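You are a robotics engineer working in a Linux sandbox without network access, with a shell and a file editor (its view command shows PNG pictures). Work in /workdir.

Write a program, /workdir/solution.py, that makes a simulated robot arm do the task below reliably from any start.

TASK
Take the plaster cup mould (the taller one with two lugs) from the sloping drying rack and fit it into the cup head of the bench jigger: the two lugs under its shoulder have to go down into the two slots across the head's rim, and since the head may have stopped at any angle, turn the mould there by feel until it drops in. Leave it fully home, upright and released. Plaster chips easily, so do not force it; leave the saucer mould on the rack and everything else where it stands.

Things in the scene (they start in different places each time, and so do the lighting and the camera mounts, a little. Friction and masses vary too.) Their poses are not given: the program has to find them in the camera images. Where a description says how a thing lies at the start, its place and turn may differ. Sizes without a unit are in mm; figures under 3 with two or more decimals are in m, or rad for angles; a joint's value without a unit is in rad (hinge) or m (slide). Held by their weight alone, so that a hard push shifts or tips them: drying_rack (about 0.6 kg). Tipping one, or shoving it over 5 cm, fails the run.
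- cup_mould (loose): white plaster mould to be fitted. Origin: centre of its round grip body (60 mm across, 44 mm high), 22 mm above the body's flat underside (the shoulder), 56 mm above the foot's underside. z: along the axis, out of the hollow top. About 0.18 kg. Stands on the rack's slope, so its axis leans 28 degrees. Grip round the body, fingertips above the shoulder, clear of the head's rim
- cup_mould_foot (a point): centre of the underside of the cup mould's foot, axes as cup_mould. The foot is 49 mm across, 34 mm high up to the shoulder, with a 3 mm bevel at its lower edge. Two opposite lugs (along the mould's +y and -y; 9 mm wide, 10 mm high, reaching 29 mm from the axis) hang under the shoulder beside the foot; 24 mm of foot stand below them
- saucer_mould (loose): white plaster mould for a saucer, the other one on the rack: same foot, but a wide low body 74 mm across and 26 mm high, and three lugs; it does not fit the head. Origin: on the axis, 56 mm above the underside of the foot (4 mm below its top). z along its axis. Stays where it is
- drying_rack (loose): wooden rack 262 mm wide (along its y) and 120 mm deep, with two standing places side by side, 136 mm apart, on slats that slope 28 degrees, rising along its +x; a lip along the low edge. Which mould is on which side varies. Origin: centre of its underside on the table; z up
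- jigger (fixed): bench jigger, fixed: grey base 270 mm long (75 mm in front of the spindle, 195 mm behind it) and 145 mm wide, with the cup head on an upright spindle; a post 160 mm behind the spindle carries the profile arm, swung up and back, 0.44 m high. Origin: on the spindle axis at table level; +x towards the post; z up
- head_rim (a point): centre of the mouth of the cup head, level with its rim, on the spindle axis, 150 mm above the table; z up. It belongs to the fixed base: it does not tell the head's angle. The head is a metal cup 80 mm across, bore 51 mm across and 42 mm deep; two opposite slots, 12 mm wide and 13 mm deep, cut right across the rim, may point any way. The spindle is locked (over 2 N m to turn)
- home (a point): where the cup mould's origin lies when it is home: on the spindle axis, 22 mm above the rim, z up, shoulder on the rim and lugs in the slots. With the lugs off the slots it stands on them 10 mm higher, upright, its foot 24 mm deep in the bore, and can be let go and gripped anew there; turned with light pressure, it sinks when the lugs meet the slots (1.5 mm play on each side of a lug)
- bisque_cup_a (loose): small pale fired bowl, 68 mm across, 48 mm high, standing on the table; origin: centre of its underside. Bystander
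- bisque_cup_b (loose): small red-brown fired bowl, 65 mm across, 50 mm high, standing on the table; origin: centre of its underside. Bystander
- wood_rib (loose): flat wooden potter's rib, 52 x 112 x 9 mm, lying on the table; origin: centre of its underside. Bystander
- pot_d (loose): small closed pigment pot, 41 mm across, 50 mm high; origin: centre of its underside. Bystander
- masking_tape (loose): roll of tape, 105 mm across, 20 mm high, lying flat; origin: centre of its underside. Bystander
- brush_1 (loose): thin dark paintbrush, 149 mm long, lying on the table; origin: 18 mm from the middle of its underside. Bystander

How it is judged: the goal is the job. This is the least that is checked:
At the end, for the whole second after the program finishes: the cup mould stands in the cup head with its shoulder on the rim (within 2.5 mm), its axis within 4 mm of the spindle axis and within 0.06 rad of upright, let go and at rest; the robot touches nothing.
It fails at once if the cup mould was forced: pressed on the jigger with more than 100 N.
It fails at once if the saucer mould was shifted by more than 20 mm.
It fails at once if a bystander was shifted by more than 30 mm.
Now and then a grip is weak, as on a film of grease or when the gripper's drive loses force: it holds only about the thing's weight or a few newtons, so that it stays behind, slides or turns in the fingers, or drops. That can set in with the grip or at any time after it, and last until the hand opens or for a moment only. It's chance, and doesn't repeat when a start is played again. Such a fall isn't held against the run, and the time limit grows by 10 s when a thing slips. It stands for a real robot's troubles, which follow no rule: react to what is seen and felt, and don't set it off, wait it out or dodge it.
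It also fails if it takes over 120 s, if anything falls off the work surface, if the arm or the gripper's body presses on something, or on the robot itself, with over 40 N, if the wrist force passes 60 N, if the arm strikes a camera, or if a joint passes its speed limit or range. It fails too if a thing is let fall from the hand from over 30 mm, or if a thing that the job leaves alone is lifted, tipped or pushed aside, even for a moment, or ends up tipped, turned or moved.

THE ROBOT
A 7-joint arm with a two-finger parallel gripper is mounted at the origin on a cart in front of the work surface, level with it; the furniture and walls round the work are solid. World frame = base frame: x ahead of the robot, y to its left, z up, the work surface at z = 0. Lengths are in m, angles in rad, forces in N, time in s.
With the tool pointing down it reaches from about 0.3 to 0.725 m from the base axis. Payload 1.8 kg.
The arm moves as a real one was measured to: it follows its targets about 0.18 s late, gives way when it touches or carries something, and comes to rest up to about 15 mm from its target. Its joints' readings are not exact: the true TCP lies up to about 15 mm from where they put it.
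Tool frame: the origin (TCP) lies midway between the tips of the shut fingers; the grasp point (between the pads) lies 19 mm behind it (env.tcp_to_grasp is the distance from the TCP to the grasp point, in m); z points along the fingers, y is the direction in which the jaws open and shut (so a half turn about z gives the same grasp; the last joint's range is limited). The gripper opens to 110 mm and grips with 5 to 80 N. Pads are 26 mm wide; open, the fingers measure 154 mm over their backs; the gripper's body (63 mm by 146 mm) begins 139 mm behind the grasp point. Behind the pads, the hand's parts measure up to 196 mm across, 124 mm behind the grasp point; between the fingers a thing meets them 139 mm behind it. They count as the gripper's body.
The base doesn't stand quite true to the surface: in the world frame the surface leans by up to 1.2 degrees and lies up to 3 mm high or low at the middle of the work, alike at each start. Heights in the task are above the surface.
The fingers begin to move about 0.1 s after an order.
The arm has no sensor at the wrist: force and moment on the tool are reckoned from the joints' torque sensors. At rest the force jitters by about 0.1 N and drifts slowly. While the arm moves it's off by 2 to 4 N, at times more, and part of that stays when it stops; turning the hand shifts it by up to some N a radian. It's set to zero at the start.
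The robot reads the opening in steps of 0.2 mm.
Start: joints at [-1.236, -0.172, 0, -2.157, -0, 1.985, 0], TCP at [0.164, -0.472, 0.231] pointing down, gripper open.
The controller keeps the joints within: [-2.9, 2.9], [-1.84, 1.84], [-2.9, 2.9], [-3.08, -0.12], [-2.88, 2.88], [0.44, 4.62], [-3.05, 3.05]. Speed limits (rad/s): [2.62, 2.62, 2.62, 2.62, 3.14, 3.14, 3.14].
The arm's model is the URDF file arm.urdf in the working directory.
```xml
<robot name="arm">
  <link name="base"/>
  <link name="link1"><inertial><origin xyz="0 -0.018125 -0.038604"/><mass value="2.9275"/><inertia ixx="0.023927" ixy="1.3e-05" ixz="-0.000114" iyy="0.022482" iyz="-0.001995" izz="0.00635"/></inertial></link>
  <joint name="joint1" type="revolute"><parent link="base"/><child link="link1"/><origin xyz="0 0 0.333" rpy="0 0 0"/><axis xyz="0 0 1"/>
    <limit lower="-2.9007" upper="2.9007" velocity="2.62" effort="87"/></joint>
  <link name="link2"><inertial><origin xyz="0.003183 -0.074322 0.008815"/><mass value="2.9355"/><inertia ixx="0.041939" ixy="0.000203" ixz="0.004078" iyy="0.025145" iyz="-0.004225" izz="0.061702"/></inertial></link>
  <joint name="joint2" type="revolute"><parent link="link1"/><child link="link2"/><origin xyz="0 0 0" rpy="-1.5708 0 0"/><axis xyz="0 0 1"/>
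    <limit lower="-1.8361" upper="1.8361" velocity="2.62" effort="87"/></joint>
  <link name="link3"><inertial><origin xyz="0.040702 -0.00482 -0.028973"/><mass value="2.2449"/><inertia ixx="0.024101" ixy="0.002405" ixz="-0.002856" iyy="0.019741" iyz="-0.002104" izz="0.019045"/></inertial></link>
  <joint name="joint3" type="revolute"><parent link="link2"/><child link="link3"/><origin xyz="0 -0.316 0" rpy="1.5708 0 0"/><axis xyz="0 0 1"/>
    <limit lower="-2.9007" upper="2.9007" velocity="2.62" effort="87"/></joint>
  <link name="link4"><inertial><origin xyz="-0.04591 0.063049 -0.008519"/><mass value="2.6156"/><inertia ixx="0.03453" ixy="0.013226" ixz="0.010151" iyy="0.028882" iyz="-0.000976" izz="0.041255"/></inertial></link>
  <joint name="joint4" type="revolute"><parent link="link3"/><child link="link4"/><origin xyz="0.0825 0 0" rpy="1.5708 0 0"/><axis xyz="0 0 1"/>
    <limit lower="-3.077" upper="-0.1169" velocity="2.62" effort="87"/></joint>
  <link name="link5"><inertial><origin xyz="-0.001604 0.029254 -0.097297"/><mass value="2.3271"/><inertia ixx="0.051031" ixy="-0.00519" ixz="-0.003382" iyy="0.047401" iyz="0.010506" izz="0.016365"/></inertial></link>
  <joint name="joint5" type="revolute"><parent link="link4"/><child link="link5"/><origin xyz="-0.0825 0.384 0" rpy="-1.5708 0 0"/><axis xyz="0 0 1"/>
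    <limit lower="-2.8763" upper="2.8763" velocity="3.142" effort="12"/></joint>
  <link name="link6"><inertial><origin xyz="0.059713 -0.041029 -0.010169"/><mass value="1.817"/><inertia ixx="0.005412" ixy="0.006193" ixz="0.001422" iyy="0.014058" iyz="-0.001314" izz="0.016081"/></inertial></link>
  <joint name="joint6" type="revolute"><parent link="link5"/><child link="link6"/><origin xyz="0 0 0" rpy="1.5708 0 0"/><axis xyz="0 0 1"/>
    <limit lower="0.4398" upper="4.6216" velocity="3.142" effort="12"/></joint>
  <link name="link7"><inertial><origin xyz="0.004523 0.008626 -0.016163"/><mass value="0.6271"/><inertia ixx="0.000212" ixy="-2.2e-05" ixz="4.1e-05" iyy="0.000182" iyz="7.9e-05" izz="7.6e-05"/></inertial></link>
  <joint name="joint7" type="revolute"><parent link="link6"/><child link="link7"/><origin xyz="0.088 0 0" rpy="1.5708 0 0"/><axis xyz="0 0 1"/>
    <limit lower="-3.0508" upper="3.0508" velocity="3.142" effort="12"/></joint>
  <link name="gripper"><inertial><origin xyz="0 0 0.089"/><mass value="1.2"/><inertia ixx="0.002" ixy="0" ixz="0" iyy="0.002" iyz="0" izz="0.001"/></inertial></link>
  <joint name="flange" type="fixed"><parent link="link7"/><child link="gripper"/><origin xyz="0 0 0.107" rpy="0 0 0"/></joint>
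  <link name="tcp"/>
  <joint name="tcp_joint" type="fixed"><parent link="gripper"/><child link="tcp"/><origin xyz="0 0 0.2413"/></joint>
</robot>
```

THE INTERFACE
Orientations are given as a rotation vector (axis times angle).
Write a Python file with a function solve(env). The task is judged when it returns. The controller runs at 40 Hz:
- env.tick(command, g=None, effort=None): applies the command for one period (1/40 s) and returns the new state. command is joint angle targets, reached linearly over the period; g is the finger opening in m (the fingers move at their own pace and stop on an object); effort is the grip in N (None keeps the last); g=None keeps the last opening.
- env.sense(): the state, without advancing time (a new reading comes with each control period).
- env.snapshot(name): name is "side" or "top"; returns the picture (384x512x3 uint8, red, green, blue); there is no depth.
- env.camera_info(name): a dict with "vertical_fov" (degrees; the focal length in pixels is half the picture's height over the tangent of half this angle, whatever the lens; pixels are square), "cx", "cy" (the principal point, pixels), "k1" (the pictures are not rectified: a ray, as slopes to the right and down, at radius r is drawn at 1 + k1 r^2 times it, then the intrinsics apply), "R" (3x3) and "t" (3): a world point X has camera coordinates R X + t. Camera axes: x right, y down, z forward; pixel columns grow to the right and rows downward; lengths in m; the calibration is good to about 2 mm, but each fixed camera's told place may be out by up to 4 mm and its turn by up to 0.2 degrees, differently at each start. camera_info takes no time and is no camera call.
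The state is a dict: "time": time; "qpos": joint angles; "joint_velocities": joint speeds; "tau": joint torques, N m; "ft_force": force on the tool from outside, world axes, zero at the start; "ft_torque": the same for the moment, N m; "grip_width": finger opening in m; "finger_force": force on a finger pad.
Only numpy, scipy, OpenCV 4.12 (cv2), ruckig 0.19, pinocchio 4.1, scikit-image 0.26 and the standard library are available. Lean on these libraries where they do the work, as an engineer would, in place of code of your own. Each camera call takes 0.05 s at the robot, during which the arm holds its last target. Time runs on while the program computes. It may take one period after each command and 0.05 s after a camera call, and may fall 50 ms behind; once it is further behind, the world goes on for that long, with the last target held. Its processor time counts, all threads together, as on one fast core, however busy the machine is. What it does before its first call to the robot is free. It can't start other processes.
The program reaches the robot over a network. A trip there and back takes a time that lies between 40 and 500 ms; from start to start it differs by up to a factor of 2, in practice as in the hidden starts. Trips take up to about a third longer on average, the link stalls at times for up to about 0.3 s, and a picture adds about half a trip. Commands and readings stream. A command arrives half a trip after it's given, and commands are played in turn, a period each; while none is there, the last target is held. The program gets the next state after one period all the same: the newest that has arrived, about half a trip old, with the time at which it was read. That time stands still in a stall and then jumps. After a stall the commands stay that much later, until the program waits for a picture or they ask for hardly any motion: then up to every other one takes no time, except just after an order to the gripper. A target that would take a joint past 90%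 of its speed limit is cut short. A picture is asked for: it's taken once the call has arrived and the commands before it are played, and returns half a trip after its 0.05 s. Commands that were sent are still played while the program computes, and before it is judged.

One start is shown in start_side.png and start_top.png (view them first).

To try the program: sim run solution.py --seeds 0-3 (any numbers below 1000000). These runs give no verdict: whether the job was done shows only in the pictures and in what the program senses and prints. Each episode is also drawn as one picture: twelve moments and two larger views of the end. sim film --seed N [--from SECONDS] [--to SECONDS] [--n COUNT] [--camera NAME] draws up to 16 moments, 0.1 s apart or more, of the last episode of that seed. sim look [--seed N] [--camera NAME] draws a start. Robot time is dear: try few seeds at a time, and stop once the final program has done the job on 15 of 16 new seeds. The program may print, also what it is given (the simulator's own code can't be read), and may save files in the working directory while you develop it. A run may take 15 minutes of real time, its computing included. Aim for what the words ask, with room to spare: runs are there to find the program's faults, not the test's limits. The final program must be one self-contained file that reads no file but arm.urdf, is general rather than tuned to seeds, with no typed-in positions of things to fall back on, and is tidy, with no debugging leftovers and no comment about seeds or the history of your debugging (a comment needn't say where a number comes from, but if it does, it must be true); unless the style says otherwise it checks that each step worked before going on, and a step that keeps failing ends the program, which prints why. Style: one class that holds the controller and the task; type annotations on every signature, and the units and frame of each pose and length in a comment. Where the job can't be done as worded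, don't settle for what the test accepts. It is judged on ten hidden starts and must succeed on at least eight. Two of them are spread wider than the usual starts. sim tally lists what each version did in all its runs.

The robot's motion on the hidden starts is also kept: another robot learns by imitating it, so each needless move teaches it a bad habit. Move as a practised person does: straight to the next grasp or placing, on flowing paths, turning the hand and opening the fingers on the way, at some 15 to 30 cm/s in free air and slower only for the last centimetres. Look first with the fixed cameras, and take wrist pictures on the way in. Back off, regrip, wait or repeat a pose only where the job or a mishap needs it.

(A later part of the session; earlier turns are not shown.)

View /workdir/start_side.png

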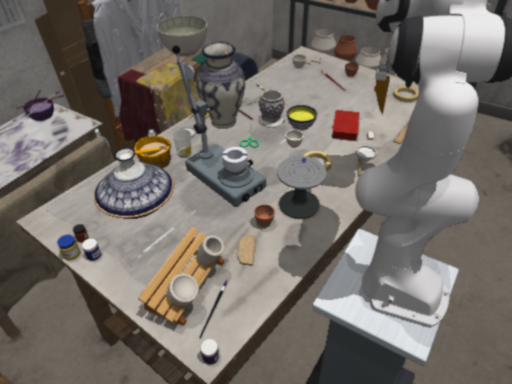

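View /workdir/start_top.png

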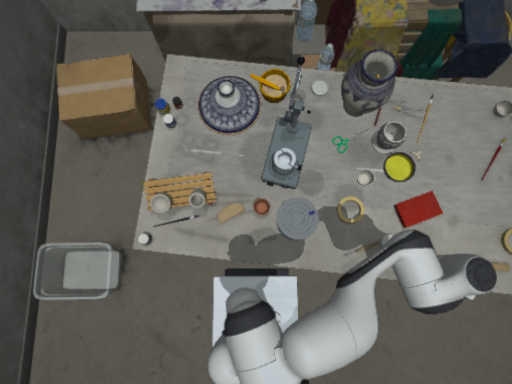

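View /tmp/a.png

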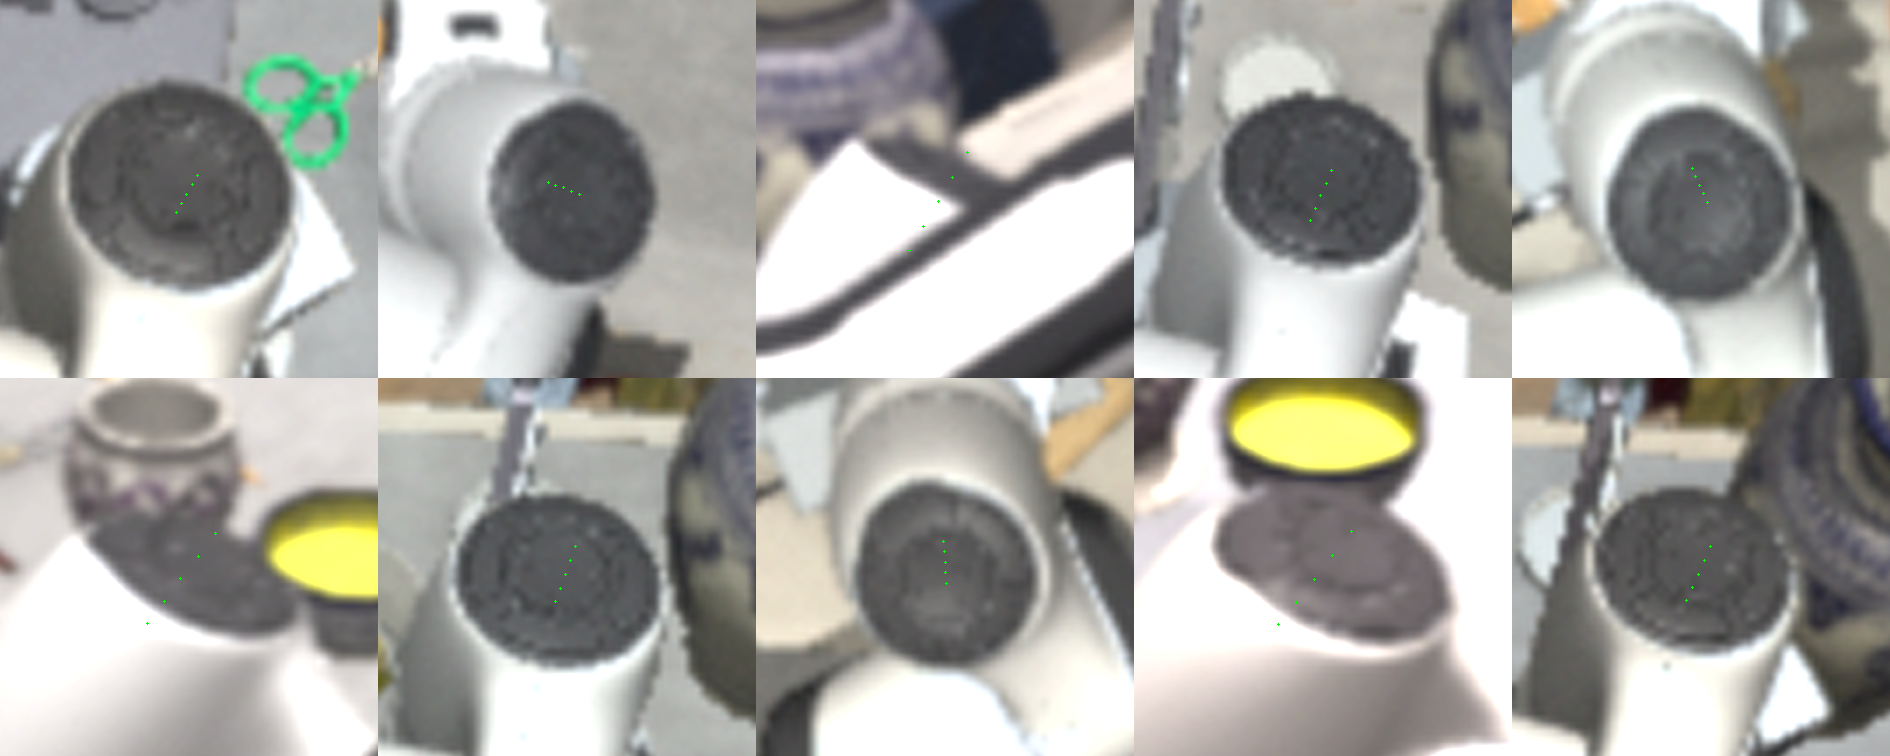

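```bash
cd /workdir; python - <<'E'
import sys;sys.path.insert(0,'dev')
from vis import *
res=.002;xs=np.arange(.1,1.15,res);ys=np.arange(-.8,.6,res)
def mean(n,z):
    X=np.stack(np.broadcast_arrays(xs[:,None],ys[None,:],z),-1);return np.mean([sample(d[n].astype(np.float32),c[n].proj(X)) for d,c in A],0)
A=[load(s) for s in range(20)]
t,s=mean('top',0),mean('side',0);cv2.imwrite('/tmp/a.png',np.uint8(np.hstack([t[::-1,::-1],s[::-1,::-1]])[...,::-1]*1.2))
pickle.dump((t,s),open('/tmp/ts.pkl','wb'))
E
```

View /tmp/a.png

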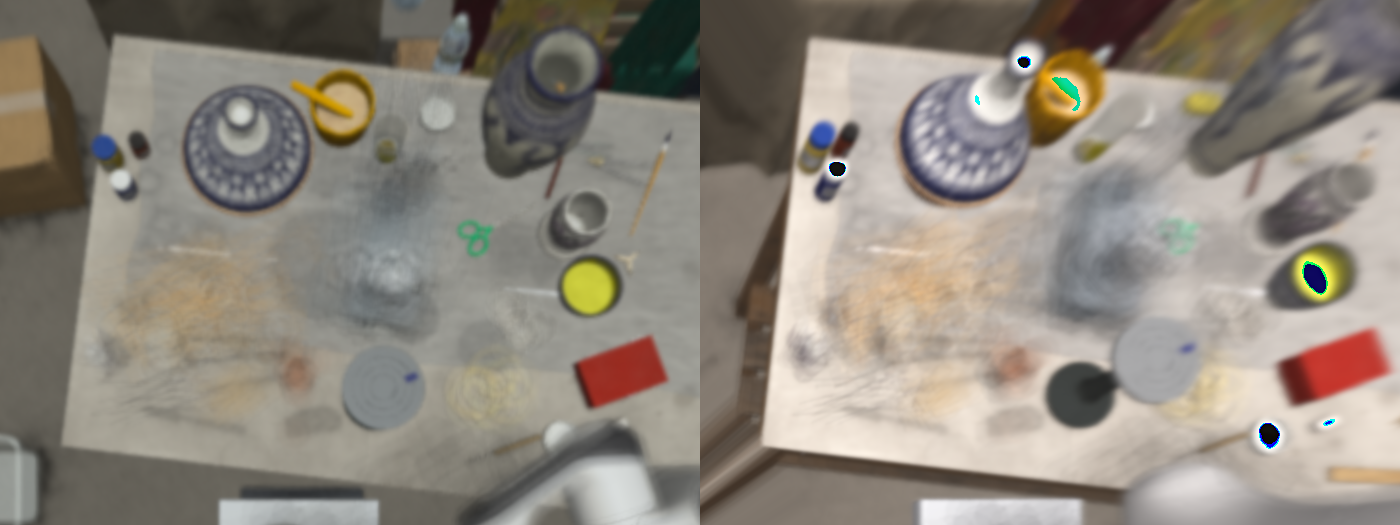

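```bash
cd /workdir; python - <<'E'
import sys;sys.path.insert(0,'dev')
from vis import *
A=[load(s) for s in range(20)]
G=[{n:d[n].astype(np.float32).mean(-1) for n in c} for d,c in A]
out=[]
for name,(u,v),h in [('corner',(118,42),14),('corner2',(68,438),14),('stain',(312,420),18),('streak',(200,251),16),('smear',(170,414),20),('streak2',(528,292),12),('edgefar',(190,42),14),('edgeleft',(80,290),12),('paint',(150,90),14),('brush',(515,445),12)]:
    x=1.15-.002*(v+1);y=.6-.002*(u+1);g=np.arange(-h,h+1)*.002;zs=np.arange(-.025,.02,.001);sc=[]
    for z in zs:
        X=np.stack(np.broadcast_arrays(x+g[:,None],y+g[None,:],z),-1)
        m=[np.mean([sample(I[n],c[n].proj(X)) for I,(d,c) in zip(G,A)],0) for n in('top','side')]
        m=[np.r_[np.diff(k,axis=0).ravel(),np.diff(k,axis=1).ravel()] for k in m];sc.append(np.corrcoef(*m)[0,1])
    print(name,round(x,3),round(y,3),round(zs[np.argmax(sc)],4),round(max(sc),2));out.append([x,y,zs[np.argmax(sc)]])
out=np.array(out);r=optimize.least_squares(lambda p:p[0]+p[1]*(out[:,0]-.5)+p[2]*out[:,1]-out[:,2],[0,0,0],loss='soft_l1',f_scale=.001);print(r.x,r.fun.round(4))
est=pickle.load(open('data/est.pkl','rb'))
for k in('cup','head'):
    Z=np.array([tri(c,{n:c[n].proj(est[s][k][n]) for n in c})[0] for s,(d,c) in enumerate(A) if s!=2]);z=Z[:,2]-(r.x[0]+r.x[1]*(Z[:,0]-.5)+r.x[2]*Z[:,1]);print(k,Z.mean(0),z.mean(),z.std())
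E
```

```text
corner 1.064 0.362 -0.014 0.88
corner2 0.272 0.462 -0.001 0.93
stain 0.308 -0.026 0.004 0.92
streak 0.646 0.198 -0.002 0.87
smear 0.32 0.258 0.004 0.82
streak2 0.564 -0.458 0.008 0.78
edgefar 1.064 0.218 -0.009 0.98
edgeleft 0.568 0.438 -0.005 0.95
paint 0.968 0.298 -0.009 0.92
brush 0.258 -0.432 0.009 0.95
[ 0.0017171  -0.01471135 -0.01277142] [ 0.0028  0.0002  0.0009 -0.001  -0.0029 -0.0014 -0.0004  0.0001  0.
  0.0018]
cup [0.4898734  0.14885226 0.1203435 ] 0.12037847684889207 0.005044112809209624
head [ 0.56844754 -0.16074638  0.15109437] 0.14833126324544751 0.005853533562330844
```

```bash
cd /workdir; cat > solution.py <<'E'
"""Takes the cup mould from the drying rack and fits it into the cup head of the jigger.

Lengths are in m, angles in rad, forces in N, moments in N m, times in s, picture positions in px.
Frames: world (the arm's base); hand (origin at the TCP, z along the fingers, y along the jaws);
mould (origin at the centre of the grip body, z out of the hollow top); rack (origin under its
centre, x up the slope); head (origin at the centre of the rim, z up the spindle).
"""
from __future__ import annotations

from collections.abc import Callable, Sequence
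from typing import Any

import cv2
import numpy as np
import pinocchio as pin
import ruckig
from scipy import ndimage
from scipy.interpolate import BSpline, CubicSpline
from scipy.optimize import least_squares
from scipy.spatial.transform import Rotation
from skimage.feature import peak_local_max

Array = np.ndarray
Outline = tuple[Array, Array]  # points (m) and their unit tangents, both n x 3, in one frame

PERIOD = 1 / 40  # s
X, Y, Z = np.eye(3)
CAMERAS = ("side", "top")

# The arm acts as a joint spring plus a spring at the flange, with dry friction in its joints.
JOINT_LOW = np.array([-2.9, -1.84, -2.9, -3.07, -2.87, 0.44, -3.05])  # rad
JOINT_HIGH = np.array([2.9, 1.84, 2.9, -0.12, 2.87, 4.62, 3.05])  # rad
JOINT_STIFFNESS = np.array([40.0, 30.0, 50.0, 25.0, 35.0, 25.0, 10.0])  # N m/rad
JOINT_DAMPING = np.array([7.0, 6.9, 7.5, 6.6, 4.2, 2.9, 1.7])  # N m s/rad
JOINT_FRICTION = np.array([0.74, 1.07, 0.65, 1.16, 1.0, 0.5, 0.48])  # N m
JOINT_BIAS = np.array([0.1, -0.15, 0.05, -0.05, 0.0, 0.02, -0.1])  # N m
ROTOR_INERTIA = 0.15  # kg m^2
FLANGE_STIFFNESS = np.repeat([380.0, 12.0], 3)  # N/m, N m/rad
FLANGE_DAMPING = np.repeat([37.0, 1.7], 3)  # N s/m, N m s/rad
REACH = (0.28, 0.76)  # m from the base axis, the ring in which things are looked for

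# The table's plane in the world frame: its height under the base (m) and its normal.
TABLE_HEIGHT = 0.009
UP = np.array([0.0147, 0.0128, 1.0]) / np.linalg.norm([0.0147, 0.0128, 1.0])

# Mould frame, m.
BODY_RADIUS, HOLLOW_RADIUS, FOOT_RADIUS = 0.030, 0.021, 0.0245
TOP, SHOULDER, SOLE = 0.022, -0.022, -0.056
LUG_HEIGHT = 0.010
MOULD_WEIGHT = 1.8  # N
# Rack frame, m: the slats' high edge, and the centres of the moulds' tops in the place at +y.
SLOPE = np.radians(28)
RACK_EDGE = np.array([0.054, 0.131, 0.083])
CUP_PLACE = np.array([-0.0515, 0.068, 0.120])
SAUCER_PLACE = np.array([-0.043, 0.068, 0.104])
SAUCER_RADII = (0.037, 0.031)
# The head, m.
RIM_RADII = (0.040, 0.0255)
RIM_HEIGHT = 0.150  # above the table
# Hand frame, m: a finger is a wedge, and the dark cap on the wrist is a disc on the hand's axis.
FINGER_HALF_WIDTH, FINGER_LENGTH, FINGER_TIP, FINGER_ROOT = 0.0126, 0.085, 0.004, 0.039
CAP_CENTRE, CAP_RADIUS = np.array([0.0, 0.0, -0.418]), 0.033

GRIP_DEPTH = 0.012  # m, of the fingertips below the mould's origin
OPEN, AJAR = 0.110, 0.088  # m between the pads
CARRY_GRIP = 30.0  # N
TURN_GRIP = 13.0  # N, so light that the mould turns in the fingers before a lug is strained
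PRESS = 5.0  # N down the spindle while turning
TURN_RATE = 0.7  # rad/s
FAST, SLOW = 0.28, 0.05  # m/s
TRAVEL_HEIGHT = 0.25  # m above the table, for the lowest point of hand or load
HOVER = 0.050  # m from the rim up to the sole, where the hand is checked before going in


class MouldFitter:
    """The arm's controller, the picture measurements and the task."""

    def __init__(self, env: Any) -> None:
        cv2.setNumThreads(0)
        self.env = env
        self.model = pin.buildModelFromUrdf("arm.urdf")
        self.data = self.model.createData()
        self.tcp, self.flange = (self.model.getFrameId(n) for n in ("tcp", "gripper"))
        self.cameras = {name: env.camera_info(name) for name in CAMERAS}
        self.state = env.sense()

        self.reference = np.array(self.state["qpos"])  # rad, the joint readings wanted now
        self.rate = np.zeros(7)  # rad/s, of the reference
        self.acceleration = np.zeros(7)  # rad/s^2, of the reference
        self.sliding = np.zeros(7)  # -1 to 1, the way each joint moved last
        self.push = np.zeros(3)  # N, world frame, that the hand is to exert
        self.push_now = np.zeros(3)  # N, world frame, the same eased in
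        self.opening, self.effort = OPEN, CARRY_GRIP  # m, N

        # Unknowns with their expected values and spreads: errors of the joint readings (rad) and
        # of each camera's place (m, world frame) and turn (rad, camera frame). Things are added.
        self.estimate: dict[str, Array] = {}
        self.priors: dict[str, tuple[Array, Array]] = {}
        self.evidence: list[Callable[[], Array]] = []  # each gives misfits, in its own spreads
        self.expect("joints", np.zeros(7), np.full(7, 0.006))
        for name in CAMERAS:
            self.expect(name, np.zeros(6), np.repeat([0.0025, 0.0015], 3))

        self.mould_turn = np.eye(3)  # mould frame in the world frame, where it was seen last
        self.grasp_joints = self.reference.copy()  # rad, readings when the fingers closed

    # ------------------------------------------------------------------ kinematics

    def hand(self, joints: Array | None = None) -> pin.SE3:
        """Hand frame in the world frame (m) for joint readings (rad; default: the newest)."""
        joints = self.state["qpos"] if joints is None else joints
        pin.framesForwardKinematics(self.model, self.data, joints + self.estimate["joints"])
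        return self.data.oMf[self.tcp].copy()

    def jacobian(self, joints: Array, frame: int) -> Array:
        """6 x 7 Jacobian of a frame, in world axes."""
        return pin.computeFrameJacobian(self.model, self.data, joints, frame, pin.LOCAL_WORLD_ALIGNED).copy()

    def pose_error(self, goal: pin.SE3, joints: Array) -> Array:
        """Shift (m) and turn (rad), world axes, from the hand at these joints to the goal."""
        hand = self.hand(joints)
        return np.r_[goal.translation - hand.translation, pin.log3(goal.rotation @ hand.rotation.T)]

    def nearest_joints(self, goal: pin.SE3, joints: Array) -> Array:
        """The joints (rad) nearest to those given that put the hand at the goal (world frame, m)."""
        for _ in range(12):
            error = self.pose_error(goal, joints)
            if np.abs(error).max() < 1e-5:
                break
            jacobian = self.jacobian(joints, self.tcp)
            step = jacobian.T @ np.linalg.solve(jacobian @ jacobian.T + 1e-5 * np.eye(6), error)
            joints = joints + step / max(1.0, np.abs(step).max() / 0.3)
        return joints

    def posture(self, goal: pin.SE3) -> Array:
        """Joints (rad) for a hand pose (world frame, m), with elbow and wrist little rolled."""
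        bearing = np.arctan2(goal.translation[1], goal.translation[0])
        twist = self.wrap(bearing - np.arctan2(goal.rotation[1, 0], goal.rotation[0, 0]))
        weights = np.repeat([100.0, 30.0], 3)
        rough = least_squares(lambda q: np.r_[weights * self.pose_error(goal, q), q[2], 0.7 * q[4]],
                              [bearing, -0.2, 0.0, -2.4, 0.0, 2.4, twist], xtol=1e-3, max_nfev=30)
        return self.nearest_joints(goal, rough.x)

    def reachable(self, goal: pin.SE3, joints: Array) -> bool:
        """Whether the joints (rad) reach the goal (world frame, m) with room to their limits."""
        room = min((joints - JOINT_LOW).min(), (JOINT_HIGH - joints).min())
        return bool(room > 0.09 and np.abs(self.pose_error(goal, joints)).max() < 1e-3)

    @staticmethod
    def wrap(angle: float, period: float = 2 * np.pi) -> float:
        """The angle (rad) brought to within half a period of zero."""
        return (angle + period / 2) % period - period / 2

    @staticmethod
    def shifted(pose: pin.SE3, shift: Array) -> pin.SE3:
        """A pose moved by a shift (m) along the axes that it is given in."""
        return pin.SE3(pose.rotation, pose.translation + shift)

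    @staticmethod
    def upright(yaw: float) -> Array:
        """Axes in the world frame with z along the table's normal, turned about it by yaw (rad)."""
        return pin.exp3(np.cross(Z, UP)) @ pin.exp3(yaw * Z)

    @staticmethod
    def above_table(point: Array, height: float) -> Array:
        """Points (world frame, m) moved along z to a height (m) above the table."""
        return point + Z * ((TABLE_HEIGHT + height - point @ UP) / UP[2])[..., None]

    # ------------------------------------------------------------------ motion

    def tick(self, joints: Array) -> None:
        """Spends a period moving the reference to these joints (rad), leading lag and friction."""
        rate = (joints - self.reference) / PERIOD
        self.acceleration += 0.5 * ((rate - self.rate) / PERIOD - self.acceleration)
        self.sliding = np.clip(self.sliding + np.clip(rate * PERIOD / 0.001, -0.4, 0.4), -1, 1)
        self.push_now += 0.2 * (self.push - self.push_now)
        self.reference, self.rate = joints, rate
        flange = self.jacobian(joints, self.flange)
        torque = (pin.rnea(self.model, self.data, joints, rate, self.acceleration)
                  - pin.computeGeneralizedGravity(self.model, self.data, joints)
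                  + ROTOR_INERTIA * self.acceleration
                  + JOINT_DAMPING * rate + (flange.T * FLANGE_DAMPING) @ flange @ rate
                  + JOINT_FRICTION * self.sliding + JOINT_BIAS
                  + self.jacobian(joints, self.tcp)[:3].T @ self.push_now)
        stiffness = np.diag(JOINT_STIFFNESS) + (flange.T * FLANGE_STIFFNESS) @ flange
        command = np.clip(joints + np.linalg.solve(stiffness, torque), JOINT_LOW, JOINT_HIGH)
        self.state = self.env.tick(command, self.opening, self.effort)

    def plan(self, goal: Array, speed: float, via: Sequence[Array] = (), final_speed: float | None = None) -> Array:
        """Joints (rad) per period for a smooth move from the reference to the goal joints.

        The TCP follows a spline with the control points via (world frame, m) at the speed (m/s),
        or at final_speed over the last 4 cm.
        """
        corners = np.array([self.hand(self.reference).translation, *via, self.hand(goal).translation])
        degree = min(3, len(corners) - 1)
        knots = np.r_[np.zeros(degree), np.linspace(0, 1, len(corners) - degree + 1), np.ones(degree)]
        points = BSpline(knots, corners, degree)(np.linspace(0, 1, 30 if via else 8))
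        steps = np.linalg.norm(np.diff(points, axis=0), axis=1) + 1e-6
        along = np.r_[0, np.cumsum(steps)]
        share = along / along[-1]
        share = share ** 2 * (3 - 2 * share) if via else share
        blend = self.reference + share[:, None] * (goal - self.reference)
        path = np.array([self.nearest_joints(pin.SE3(self.hand(q).rotation, p), q) for p, q in zip(points, blend)])
        if (path < JOINT_LOW).any() or (path > JOINT_HIGH).any():
            raise RuntimeError("a move would take a joint past its range")

        speeds = np.interp(along[-1] - along[1:], [0.04, 0.08], [final_speed or speed, speed])
        spans = ((steps / speeds) ** 4 + ((np.diff(path, axis=0) / 1.2) ** 4).sum(axis=1)) ** 0.25
        clock = np.r_[0, np.cumsum(spans)]
        easing = ruckig.InputParameter(1)
        easing.target_position = [clock[-1]]
        easing.max_velocity, easing.max_acceleration, easing.max_jerk = [1.0], [2.5], [14.0]
        timing = ruckig.Trajectory(1)
        ruckig.Ruckig(1).calculate(easing, timing)
        times = np.minimum(np.arange(PERIOD, timing.duration + PERIOD, PERIOD), timing.duration)
        return CubicSpline(clock, path)([timing.at_time(t)[0][0] for t in times])

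    def follow(self, path: Array, stop: Callable[[], bool] = lambda: False) -> bool:
        """Plays joints (rad) per period. Brakes along the path and returns False if stop() says so."""
        for i, joints in enumerate(path):
            self.tick(joints)
            if stop():
                for place in i + np.cumsum(np.linspace(1, 0, 10)[1:]):
                    self.tick(np.array([np.interp(place, np.arange(len(path)), q) for q in path.T]))
                return False
        return True

    def move(self, goal: pin.SE3, speed: float, via: Sequence[Array] = (), final_speed: float | None = None) -> None:
        """Makes a short move to a hand pose (world frame, m); the rest is as for plan."""
        self.follow(self.plan(self.nearest_joints(goal, self.reference), speed, via, final_speed))

    def wait(self, done: Callable[[], bool], limit: float) -> bool:
        """Holds the reference until done() or for the limit (s); returns done()."""
        for _ in range(round(limit / PERIOD)):
            if done():
                break
            self.tick(self.reference)
        return done()

    def settle(self) -> None:
        """Holds the reference until the readings show the arm at rest."""
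        self.wait(lambda: np.abs(self.state["joint_velocities"]).max() < 0.012, 1.5)

    # ------------------------------------------------------------------ estimation

    def expect(self, name: str, value: Array, spread: Array) -> None:
        """Adds an unknown, with the value and the spread expected of it."""
        self.estimate[name] = value.copy()
        self.priors[name] = (value.copy(), np.asarray(spread))

    def sighted(self, camera: str, point: Callable[[], Array], shift: Array, spread: float) -> None:
        """Notes that a point (world frame, m) shows a shift (px) away from where it is expected."""
        pixel = self.project(camera, point()) + shift
        self.evidence.append(lambda: (self.project(camera, point()) - pixel) / spread)

    def reconcile(self) -> None:
        """Fits the unknowns to all the evidence."""
        names = list(self.priors)
        mean, spread = (np.concatenate([self.priors[n][k] for n in names]) for k in (0, 1))
        cuts = np.cumsum([len(self.estimate[n]) for n in names])[:-1]

        def misfit(scaled: Array) -> Array:
            self.estimate.update(zip(names, np.split(mean + spread * scaled, cuts)))
            return np.concatenate([scaled, *(item() for item in self.evidence)])

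        start = (np.concatenate([self.estimate[n] for n in names]) - mean) / spread
        misfit(least_squares(misfit, start, method="lm", xtol=0.02, ftol=0.02).x)

    def mould(self) -> pin.SE3:
        """Mould frame in the world frame (m), where it was seen last."""
        return pin.SE3(self.mould_turn, self.estimate["mould"])

    def held(self) -> pin.SE3:
        """Mould frame in the hand frame (m). The pads centre it and leave it free only to pitch."""
        seen = self.hand(self.grasp_joints).inverse() * self.mould()
        along_x, along_z, pitch = self.estimate["slip"]
        pitch += np.arctan2(-seen.rotation[0, 2], -seen.rotation[2, 2])
        return pin.SE3(pin.exp3(pitch * Y) @ pin.exp3(np.pi * X),
                       seen.translation * [1, 0, 1] + [along_x, 0, along_z])

    def sole_height(self, joints: Array | None = None) -> float:
        """Height (m) of the held mould's sole above the rim, for joint readings (rad)."""
        return float(((self.hand(joints) * self.held()).act(SOLE * Z) - self.estimate["head"]) @ UP)

    # ------------------------------------------------------------------ picture tools

    def look(self, camera: str) -> Array:
        """A picture as floats, less its haze. The state is brought up to date."""
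        picture = self.env.snapshot(camera)
        self.state = self.env.sense()
        black = np.percentile(picture[::2, ::2, 2], 0.1)
        return np.maximum(picture.astype(np.float32) - np.float32(black), 0)

    def eye(self, camera: str) -> Array:
        """A camera's place (world frame, m)."""
        info = self.cameras[camera]
        return self.estimate[camera][:3] - np.asarray(info["R"]).T @ info["t"]

    def project(self, camera: str, points: Array) -> Array:
        """Where points (world frame, m) show in a camera (px)."""
        info = self.cameras[camera]
        local = (points - self.eye(camera)) @ (pin.exp3(self.estimate[camera][3:]) @ info["R"]).T
        slopes = local[..., :2] / local[..., 2:]
        focal = 192 / np.tan(np.radians(info["vertical_fov"]) / 2)
        return [info["cx"], info["cy"]] + focal * slopes * (1 + info["k1"] * (slopes ** 2).sum(-1, keepdims=True))

    def trace(self, camera: str, outline: Outline, turn: Array, origin: Array) -> tuple[Array, Array]:
        """Pixels and picture normals of an outline at one pose or many (world frame, m).

        The normals point outwards where the outline runs anticlockwise as the camera sees it.
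        """
        points, tangents = (part @ np.swapaxes(turn, -1, -2) for part in outline)
        points = points + origin[..., None, :]
        pixels = self.project(camera, points)
        along = self.project(camera, points + 1e-3 * tangents) - pixels
        return pixels, along[..., ::-1] * [-1, 1] / np.linalg.norm(along, axis=-1, keepdims=True)

    def plan_view(self, camera: str, picture: Array, height: float, cell: float) -> tuple[Array, Array]:
        """A picture redrawn on a grid (cell in m) at a height (m) above the table, and that grid."""
        xs, ys = np.arange(0.1, 0.85, cell), np.arange(-0.6, 0.6, cell)
        grid = self.above_table(np.stack(np.broadcast_arrays(xs[:, None], ys, 0.0), axis=-1), height)
        return self.sample(picture, self.project(camera, grid)), grid

    @staticmethod
    def sample(picture: Array, pixels: Array) -> Array:
        """The picture's values at pixels."""
        where = pixels.reshape(-1, pixels.shape[-2], 2).astype(np.float32)
        values = cv2.remap(picture, where, None, cv2.INTER_LINEAR, borderMode=cv2.BORDER_REPLICATE)
        return values.reshape(pixels.shape[:-1] + picture.shape[2:])

    def contrast(self, picture: Array, pixels: Array, normals: Array) -> Array:
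        """By how much the picture is brighter just inside an outline than just outside it."""
        return self.sample(picture, pixels - 0.7 * normals) - self.sample(picture, pixels + 0.7 * normals)

    def edge_strength(self, picture: Array, pixels: Array, normals: Array) -> Array:
        """How much the colour changes across an outline, either way, on a compressed scale."""
        change = self.contrast(picture, pixels, normals)
        return np.arcsinh(np.sqrt(np.einsum("...k,...k", change, change) / 3) / 10)

    @staticmethod
    def search(score: Callable[[Array], Array], centre: Sequence[float], reach: Sequence[float],
               counts: Sequence[int], rounds: int = 5) -> tuple[Array, float]:
        """The best parameters on a grid about the centre, then on ever finer ones, and their score."""
        best, span, count = np.array(centre, float), np.array(reach, float), np.array(counts)
        for _ in range(rounds):
            axes = [np.linspace(b - s, b + s, n) for b, s, n in zip(best, span, count)]
            grid = np.stack(np.meshgrid(*axes), axis=-1).reshape(-1, len(best))
            scores = score(grid)
            best, span, count = grid[scores.argmax()], 2 * span / (count - 1), np.full(len(best), 5)
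        return best, float(scores.max())

    @staticmethod
    def arc(radius: float, height: float, start: float = 0.0, sweep: float = 2 * np.pi, count: int = 48) -> Outline:
        """An arc (angles in rad) about the z axis, with radius and height in m."""
        angles = start + sweep * (np.arange(count) + 0.5) / count
        outward = np.c_[np.cos(angles), np.sin(angles), np.zeros(count)]
        return radius * outward + height * Z, np.cross(Z, outward)

    @staticmethod
    def line(start: Array, end: Array, count: int) -> Outline:
        """A straight outline between two points (m)."""
        points = start + (np.arange(count)[:, None] + 0.5) / count * (end - start)
        return points, np.tile((end - start) / np.linalg.norm(end - start), (count, 1))

    @staticmethod
    def join(*parts: Outline) -> Outline:
        """Several outlines as one."""
        return np.vstack([part[0] for part in parts]), np.vstack([part[1] for part in parts])

    @staticmethod
    def finger_colour(picture: Array) -> Array:
        """1 where the picture has the fingers' deep orange, falling to 0 elsewhere."""
        return np.clip((0.42 - (picture[..., 2] + 2) / (picture[..., 0] + 2)) / 0.2, 0, 1)

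    # ------------------------------------------------------------------ finding things

    def fit_ring(self, camera: str, picture: Array, pose: pin.SE3, radii: tuple[float, float]) -> tuple[Array, float]:
        """Shift (px) and score of the bright flat ring (outer, inner radius; m) near a pose (world frame, m)."""
        outer, inner = (self.trace(camera, self.arc(r, 0.0), pose.rotation, pose.translation) for r in radii)
        green = np.ascontiguousarray(picture[..., 1])

        def score(shifts: Array) -> Array:
            rim = self.edge_strength(picture, outer[0] + shifts[:, None], outer[1])
            hollow = np.arcsinh(-self.contrast(green, inner[0] + shifts[:, None], inner[1]) / 10)
            return (rim + hollow).mean(axis=-1) / 2

        return self.search(score, [0, 0], [6, 6], [19, 19])

    def find_rack(self, pictures: dict[str, Array]) -> pin.SE3:
        """Rack frame in the world frame (m)."""
        red, green, blue = cv2.split(pictures["top"] + 4)
        hue = (green - blue) / np.maximum(red - blue, 1)
        wood = np.clip((0.75 - blue / red) / 0.15, 0, 1) * np.clip((0.33 - np.abs(hue - 0.55)) / 0.1, 0, 1)
        cell = 0.008
        view, grid = self.plan_view("top", cv2.GaussianBlur(wood, (0, 0), 1.0), 0.065, cell)
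        offsets = np.stack(np.mgrid[-22:23, -22:23], axis=-1) * cell
        matches = []
        for yaw in np.radians(np.arange(0, 360, 6)):
            x, y = np.moveaxis(offsets @ pin.exp3(yaw * Z)[:2, :2], -1, 0)
            beyond = np.maximum(np.abs(x) - RACK_EDGE[0], np.abs(y) - RACK_EDGE[1])
            moulds = np.hypot(x + 0.035, np.abs(y) - CUP_PLACE[1]) < BODY_RADIUS
            slats, border = (beyond < 0) & ~moulds, (beyond > 0) & (beyond < 0.021)
            kernel = slats / slats.sum() - 0.7 * border / border.sum() - 0.3 * moulds / moulds.sum()
            response = cv2.filter2D(view, -1, kernel.astype(np.float32), borderType=cv2.BORDER_CONSTANT)
            matches.append((response.max(), yaw, grid.reshape(-1, 3)[response.argmax()]))
        quality, yaw, centre = max(matches, key=lambda match: match[0])
        if quality < 0.35:
            raise RuntimeError("the drying rack is not to be seen")

        axes = self.upright(yaw)
        origin = self.above_table(centre, 0.0)
        left, right = RACK_EDGE, RACK_EDGE * [1, -1, 1]
        down = -0.08 * (X + np.tan(SLOPE) * Z)
        outline = self.join(self.line(right + down, right, 16), self.line(right, left, 48), self.line(left, left + down, 16))
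        fits = []
        for camera, picture in pictures.items():
            warmth = 1 - (picture[..., 2] + 4) / (picture[..., 0] + 4)

            def score(poses: Array) -> Array:
                turns = axes @ Rotation.from_rotvec(poses[:, 2:] * Z).as_matrix()
                traced = self.trace(camera, outline, turns, origin + poses[:, :2] @ axes[:, :2].T)
                return self.contrast(warmth, *traced).mean(axis=-1)

            fits.append(self.search(score, [0, 0, 0], [0.018, 0.015, 0.08], [13, 9, 9], 4)[0])
        x, y, turn = np.mean(fits, axis=0)
        return pin.SE3(self.upright(yaw + turn), origin + axes @ [x, y, 0])

    def find_mould(self, pictures: dict[str, Array]) -> None:
        """Finds which place on the rack holds the cup mould, and notes where its top shows."""
        rack = self.find_rack(pictures)
        lean = pin.exp3(-SLOPE * Y)
        layouts = []
        for side in (-1, 1):
            cup, saucer = rack * pin.SE3(lean, CUP_PLACE * [1, side, 1]), rack * pin.SE3(lean, SAUCER_PLACE * [1, -side, 1])
            fits = {c: self.fit_ring(c, p, cup, (BODY_RADIUS, HOLLOW_RADIUS)) for c, p in pictures.items()}
            other = sum(self.fit_ring(c, p, saucer, SAUCER_RADII)[1] for c, p in pictures.items())
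            layouts.append((other + sum(fit[1] for fit in fits.values()), cup, fits))
        _, cup, fits = max(layouts, key=lambda layout: layout[0])
        if min(fit[1] for fit in fits.values()) < 0.3:
            raise RuntimeError("the cup mould is not to be seen on the rack")
        self.mould_turn = cup.rotation
        self.expect("mould", cup.act(-TOP * Z), [0.05, 0.05, 0.0015])
        for camera, (shift, _) in fits.items():
            self.sighted(camera, lambda: self.mould().act(TOP * Z), shift, 0.2)

    def find_head(self, pictures: dict[str, Array]) -> None:
        """Finds the bright ring that both cameras see at the rim's height, and notes where it shows."""
        cell = 0.004
        radius = np.hypot(*np.mgrid[-14:15, -14:15]) * cell
        ring, inside, outside = ((a < radius) & (radius < b) for a, b in ((0.027, 0.038), (0.014, 0.023), (0.043, 0.052)))
        kernel = (ring / ring.sum() - 0.5 * inside / inside.sum() - 0.5 * outside / outside.sum()).astype(np.float32)
        responses = []
        for camera, picture in pictures.items():
            view, grid = self.plan_view(camera, np.log(picture[..., 2] + 20), RIM_HEIGHT, cell)
            responses.append(ndimage.maximum_filter(cv2.filter2D(view, -1, kernel), 5))
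        distance = np.linalg.norm(grid[..., :2], axis=-1)
        both = ndimage.gaussian_filter(np.minimum(*responses), 1) * (REACH[0] < distance) * (distance < REACH[1])
        candidates = []
        for row, column in peak_local_max(both, min_distance=8, num_peaks=5, exclude_border=False):
            pose = pin.SE3(self.upright(0.0), grid[row, column])
            fits = {c: self.fit_ring(c, p, pose, RIM_RADII) for c, p in pictures.items()}
            candidates.append((min(fit[1] for fit in fits.values()), pose, fits))
        quality, pose, fits = max(candidates, key=lambda candidate: candidate[0], default=(0.0, None, None))
        if quality < 0.6:
            raise RuntimeError("the jigger's head is not to be seen")
        self.expect("head", pose.translation, [0.05, 0.05, 0.0012])
        for camera, (shift, _) in fits.items():
            self.sighted(camera, lambda: self.estimate["head"], shift, 0.2)

    def finger_outline(self, mould: pin.SE3) -> tuple[Outline, Array]:
        """What the side camera sees of the fingers' outline (hand frame, m), and its points' weights.

        The mould (hand frame, m) may hide some of it.
        """
        hand = self.hand()
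        gap = max(self.state["grip_width"] / 2, BODY_RADIUS) + 0.0004
        profile = ((0, 0), (FINGER_TIP, 0), (FINGER_ROOT, -FINGER_LENGTH), (0, -FINGER_LENGTH))
        edges, sides = [], []
        for side in (-1, 1):
            corners = np.array([[x, side * (gap + y), z] for x in (-FINGER_HALF_WIDTH, FINGER_HALF_WIDTH) for y, z in profile])
            pixels = self.project("side", corners @ hand.rotation.T + hand.translation)
            hull = cv2.convexHull(pixels.astype(np.float32), returnPoints=False).ravel()
            for end, start in zip(hull, np.roll(hull, -1)):
                count = int(np.linalg.norm(pixels[end] - pixels[start]))
                edges.append(self.line(corners[start], corners[end], count))
                sides += [side] * count
        points, tangents = self.join(*edges)

        sight = hand.actInv(self.eye("side")) - points
        rays = points + np.arange(0.002, 0.3, 0.003)[:, None, None] * sight / np.linalg.norm(sight, axis=1, keepdims=True)
        x, y, z = np.moveaxis(rays, -1, 0)
        u, v, w = np.moveaxis((rays - mould.translation) @ mould.rotation, -1, 0)
        hidden = ((np.abs(x) < 0.034) & (np.abs(y) < 0.076) & (z < -0.155) & (z > -0.24)
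                  | (np.abs(x) < 0.016) & (np.abs(np.abs(y) - gap - 0.023) < 0.023) & (z < -0.095) & (z > -0.16)
                  | (np.abs(x) < 0.016) & (np.abs(-y * sides - gap + 0.2 * z) < 0.005 - 0.2 * z) & (z > -0.1)
                  | (np.hypot(u, v) < BODY_RADIUS - 0.001) & (np.abs(w) < TOP + 0.006))
        shown = ~hidden.any(axis=0) & (points[:, 2] > -0.07)
        weights = np.where(points[shown, 2] > -1e-6, 2.5, 1.0)
        return (points[shown], tangents[shown]), weights / weights.sum()

    def sight_fingers(self, picture: Array, mould: pin.SE3) -> None:
        """Notes where the fingers show in a side picture; the mould's pose is in the hand frame (m)."""
        hand, joints = self.hand(), np.array(self.state["qpos"])
        outline, weights = self.finger_outline(mould)
        pixels, normals = self.trace("side", outline, hand.rotation, hand.translation)
        colour, blue = self.finger_colour(picture), np.ascontiguousarray(picture[..., 2])

        def overlap(shifts: Array) -> Array:
            moved = pixels + shifts[:, None]
            return (self.sample(colour, moved - 1.5 * normals) - self.sample(colour, moved + 0.8 * normals)) @ weights

        def sharpness(shifts: Array) -> Array:
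            return np.arcsinh(-self.contrast(blue, pixels + shifts[:, None], normals) / 15) @ weights

        shift, quality = self.search(overlap, [0, 0], [12, 12], [25, 25], 2)
        if quality > 0.4:
            shift, _ = self.search(sharpness, shift, [1.5, 1.5], [7, 7])
            self.sighted("side", lambda: self.hand(joints).translation, shift, 0.35)

    def sight_cap(self, picture: Array) -> None:
        """Notes where the wrist's cap shows in a top picture."""
        hand, joints = self.hand(), np.array(self.state["qpos"])
        pixels, normals = self.trace("top", self.arc(CAP_RADIUS, 0.0), hand.rotation, hand.act(CAP_CENTRE))
        green = np.ascontiguousarray(picture[..., 1])
        shift, quality = self.search(lambda s: np.arcsinh(self.contrast(green, pixels + s[:, None], normals) / 15).mean(axis=-1),
                                     [0, 0], [10, 10], [21, 21])
        if quality > 0.8:
            self.sighted("top", lambda: self.hand(joints).act(CAP_CENTRE), shift, 0.8)

    # ------------------------------------------------------------------ the task

    def gripping(self) -> bool:
        """Whether the fingers are on the mould's body."""
        return abs(self.state["grip_width"] - 0.059) < 0.005

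    def grasp_pose(self, pitch: float) -> pin.SE3:
        """Hand pose (world frame, m) round the mould's body, pitched (rad) from its axis about the jaws."""
        turn = pin.exp3(pitch * Y) @ pin.exp3(np.pi * X)
        return self.mould() * pin.SE3(turn, -GRIP_DEPTH * Z + abs(np.sin(pitch)) * (FINGER_HALF_WIDTH * Z + 0.015 * np.sign(pitch) * -X))

    def pick(self) -> None:
        for pitch in np.radians([0, 4, 8, 12, 16, 20]):
            goal = self.grasp_pose(pitch)
            if self.reachable(goal, joints := self.posture(goal)):
                break
        else:
            raise RuntimeError("the cup mould is out of reach")
        ready = self.shifted(goal, 0.045 * UP)
        start = self.hand(self.reference).translation
        middle = (start + ready.translation) / 2
        middle *= 1.3
        via = [self.above_table(middle, TRAVEL_HEIGHT), self.above_table(ready.translation, TRAVEL_HEIGHT + 0.03)]
        self.follow(self.plan(self.nearest_joints(ready, joints), FAST, via))
        self.sight_fingers(self.look("side"), self.hand().inverse() * self.mould())
        self.sight_cap(self.look("top"))
        self.reconcile()
        self.opening = AJAR
        self.move(self.grasp_pose(pitch), 0.12)
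        self.opening = 0.0
        self.wait(lambda: self.state["finger_force"] > 2, 2.0)
        self.grasp_joints = np.array(self.state["qpos"])
        self.expect("slip", np.zeros(3), [0.0005, 0.0007, 0.005])

    def over_head(self, yaw: float, height: float) -> pin.SE3:
        """Hand pose (world frame, m) with the held mould on the spindle's axis, its sole a height (m) above the rim."""
        return pin.SE3(self.upright(yaw), self.estimate["head"] + (height - SOLE) * UP) * self.held().inverse()

    def run(self) -> None:
        pictures = {camera: self.look(camera) for camera in CAMERAS}
        self.find_mould(pictures)
        self.find_head(pictures)
        self.reconcile()
        self.pick()
        sight = self.eye("side") - self.estimate["head"]
        yaw = np.arctan2(sight[1], sight[0]) - np.pi / 2
        self.push = MOULD_WEIGHT * Z
        goal = self.over_head(yaw, HOVER)
        start = self.hand(self.reference).translation
        self.follow(self.plan(self.posture(goal), FAST, [self.above_table(start, TRAVEL_HEIGHT), goal.translation + 0.05 * UP]))
        self.sight_fingers(self.look("side"), self.held())
        self.sight_cap(self.look("top"))
        self.reconcile()
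        along = np.r_[sight[:2], 0] / np.linalg.norm(sight[:2])
        for k, d in enumerate((0, 0, 0.005, -0.005, 0.01, -0.01)):
            self.move(self.shifted(self.over_head(yaw, -0.029), d * along), 0.1, [self.over_head(yaw, h).translation + d * along for h in (0.015, 0.01)], SLOW)
            self.settle()
            print("sole", self.sole_height())
            if self.sole_height() < -0.014:
                break
            if k == 0:
                joints = np.array(self.state["qpos"])
                self.evidence.append(lambda: np.array([self.sole_height(joints) / 0.001]))
                self.reconcile()
        self.mark("in")
        self.effort, self.push = TURN_GRIP, -PRESS * UP
        base = self.hand()
        rest = self.sole_height()
        centre = (base * self.held()).translation
        base = self.over_head(yaw, rest)
        base = self.shifted(base, centre - (base * self.held()).translation)
        self.move(base, SLOW)
        angles = -np.cumsum(np.minimum(TURN_RATE, 0.07 * np.arange(1, 205))) * PERIOD
        path = [self.reference]
        for a in angles:
            turn = pin.exp3(a * UP)
            path.append(self.nearest_joints(pin.SE3(turn @ base.rotation, centre + turn @ (base.translation - centre)), path[-1] + np.eye(7)[6] * min(TURN_RATE, 0.07 * len(path)) * PERIOD))
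        self.follow(np.array(path[1:]), lambda: self.sole_height() < rest - 0.003)
        self.mark("caught")
        now = self.hand(self.reference)
        self.move(pin.SE3(pin.exp3(0.08 * UP) @ now.rotation, now.translation - LUG_HEIGHT * UP), SLOW)
        self.wait(lambda: False, 0.6)
        self.mark("home")
        print("sank", rest - self.sole_height())
        self.push, self.opening = np.zeros(3), AJAR
        self.wait(lambda: self.state["grip_width"] > 0.07, 1.0)
        self.move(self.shifted(self.hand(self.reference), 0.09 * UP), 0.2)
        self.look("side")

    def mark(self, tag: str) -> None:
        pass


def solve(env: Any) -> None:
    """Does the task, or prints why it could not."""
    try:
        MouldFitter(env).run()
    except RuntimeError as reason:
        print(f"stopped: {reason}")
E
cat > dev/off.py <<'E'
import sys;sys.path[:0]=['/workdir','/workdir/dev']
from common import *
import solution as S,time
np.set_printoptions(precision=4,suppress=True,linewidth=200)
class Env:
    def __init__(s,d):s.d=d;s.st=dict(qpos=np.array([-1.236,-.173,0,-2.156,0,1.985,0]),grip_width=.1105)
    def camera_info(s,n):return s.d[n+'_info']
    def sense(s):return s.st
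    def snapshot(s,n):return s.d[n]
if __name__=='__main__':
  for k in range(20):
    f=S.MouldFitter(Env(load(k)[0]));sc=[];o=f.fit_ring
    def fr(*a):r=o(*a);sc.append(r);return r
    f.fit_ring=fr
    t=time.process_time();p={c:f.look(c) for c in S.CAMERAS};f.find_mould(p);t1=time.process_time();f.find_head(p);t2=time.process_time();f.reconcile()
    q=np.array([r[1] for r in sc]);a=q[:8].reshape(2,4);b=a.sum(1).argmax()
    print(k,'%.2f %.2f %.2f'%(t1-t,t2-t1,time.process_time()-t2),a[b].round(2),a[1-b].round(2),np.round([sc[b*4][0],sc[b*4+1][0]],1).ravel(),q[8:].reshape(-1,2).min(1).round(2),f.estimate['mould'],f.estimate['head'])
E
python dev/off.py
```

```text
0 0.12 0.03 0.01 [1.84 1.72 1.22 1.12] [0.81 0.82 0.56 0.87] [ 1.   0.9  1.8 -1.2] [1.72 0.49 0.54 0.6  0.73] [0.5715 0.074  0.1008] [ 0.5967 -0.2441  0.1524]
1 0.12 0.04 0.01 [1.81 1.69 1.21 1.04] [0.75 0.67 0.61 0.81] [ 0.4 -0.2 -1.6  1. ] [1.82 0.73 0.52 0.44 0.65] [0.4809 0.1176 0.102 ] [ 0.5776 -0.1453  0.1521]
2 0.11 0.04 0.01 [1.73 1.83 1.19 0.94] [0.91 0.84 0.8  0.99] [0.2 0.8 0.6 0.2] [1.81 0.76 0.51 0.44 0.54] [0.5297 0.2714 0.0995] [ 0.5628 -0.0923  0.1508]
3 0.12 0.04 0.01 [1.71 1.73 1.01 1.05] [0.72 0.65 0.81 0.81] [ 0.9  0.6 -0.4  1.8] [1.75 0.7  0.9  0.59 0.52] [0.562  0.1699 0.0994] [ 0.5691 -0.1698  0.1527]
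4 0.12 0.03 0.01 [1.84 2.08 0.99 1.15] [0.77 0.71 0.62 0.9 ] [-0.2  1.1 -0.5  1.4] [1.77 0.93 0.49 0.74 0.75] [0.4755 0.1897 0.1011] [ 0.5771 -0.1702  0.1521]
5 0.11 0.03 0.01 [2.38 2.04 1.17 1.2 ] [0.77 0.72 0.9  0.98] [ 0.4  0.7 -0.6  0.8] [1.96 0.83 0.94 0.61 0.67] [0.4214 0.1919 0.1013] [ 0.5793 -0.1992  0.1529]
6 0.12 0.04 0.01 [1.57 1.63 0.93 0.89] [0.77 0.62 0.49 0.67] [ 1.   2.  -1.2  2.4] [1.6  0.87 0.64 0.56 0.5 ] [0.5771 0.1392 0.0999] [ 0.5864 -0.1062  0.1513]
7 0.12 0.04 0.01 [2.33 2.07 1.31 1.17] [0.8  0.66 0.88 1.09] [0.8 0.3 0.3 0.5] [1.83 0.91 0.75 0.71 0.84] [0.407  0.2709 0.1003] [ 0.5662 -0.1826  0.1528]
8 0.12 0.04 0.01 [1.96 2.05 1.27 1.17] [0.77 0.72 0.82 0.86] [ 1.3 -1.  -0.5  0.8] [1.88 0.8  0.53 0.66 0.67] [0.5441 0.1529 0.1004] [ 0.5485 -0.1675  0.1529]
9 0.12 0.03 0.01 [2.11 1.93 1.33 1.14] [0.88 0.84 0.56 0.67] [-0.1  2.2  0.4 -0.6] [1.91 0.92 0.8  0.86 0.79] [0.4989 0.124  0.1015] [ 0.559  -0.1565  0.1517]
10 0.13 0.04 0.01 [1.75 1.64 1.26 0.89] [0.67 0.54 0.69 0.81] [-0.2  1.3  0.2  0.1] [1.95 0.8  0.72 0.11 0.5 ] [0.4305 0.0631 0.1028] [ 0.5881 -0.1654  0.1519]
11 0.12 0.04 0.01 [1.32 1.54 0.91 0.99] [1.13 1.13 0.7  0.64] [-2.8 -0.7  0.   1.5] [1.72 0.61 0.7  0.55 0.76] [ 0.5724 -0.0138  0.1018] [ 0.5299 -0.1651  0.1531]
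12 0.13 0.04 0.01 [2.2  1.99 1.13 1.18] [0.89 0.77 0.88 0.97] [ 0.4 -0.   0.2  0.5] [1.83 0.71 0.89 0.62 0.66] [0.4749 0.0365 0.1025] [ 0.5644 -0.1675  0.1526]
13 0.12 0.04 0.01 [2.17 1.78 0.9  1.07] [0.76 0.69 0.71 0.57] [ 1.5  0.   0.3 -0.4] [1.86 0.82 0.66 0.72 0.81] [0.5362 0.1287 0.1006] [ 0.5625 -0.1837  0.1527]
14 0.12 0.04 0.01 [2.21 1.84 1.53 1.12] [0.65 0.64 0.68 0.96] [ 0.3 -0.1 -0.9  0.9] [1.8  0.78 0.52 0.57 0.58] [0.4948 0.2042 0.101 ] [ 0.549  -0.196   0.1528]
15 0.12 0.04 0.01 [2.3  1.92 1.38 1.19] [0.87 0.73 0.77 1.05] [ 0.6  0.9 -0.5  0. ] [1.85 0.91 0.77 0.62 0.84] [0.4342 0.2449 0.1005] [ 0.543  -0.1373  0.1524]
16 0.12 0.04 0.01 [2.17 1.96 1.09 1.15] [0.86 0.71 0.77 0.9 ] [ 0.1 -0.3  0.1  0.9] [1.84 0.89 0.79 0.55 0.64] [0.4519 0.1748 0.1012] [ 0.566  -0.1579  0.1525]
17 0.12 0.03 0.01 [1.38 1.39 1.11 0.91] [0.78 0.62 0.62 0.58] [ 0.3  0.4 -2.   1.5] [1.68 0.64 0.61 0.91 0.14] [0.4917 0.1359 0.1013] [ 0.5783 -0.1477  0.1523]
18 0.11 0.03 0.01 [1.86 1.85 1.13 1.1 ] [0.73 0.75 0.68 0.71] [ 0.5  1.1 -0.9  0.7] [1.66 0.75 0.7  0.52 0.77] [0.5309 0.1595 0.1004] [ 0.5733 -0.0804  0.1511]
19 0.11 0.03 0.01 [1.9  1.64 1.06 0.81] [0.7  0.56 0.79 0.89] [ 1.3 -1.5  0.5  0.6] [1.77 0.73 0.6  0.49 0.76] [0.5261 0.3191 0.0986] [ 0.5826 -0.1117  0.1515]
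```

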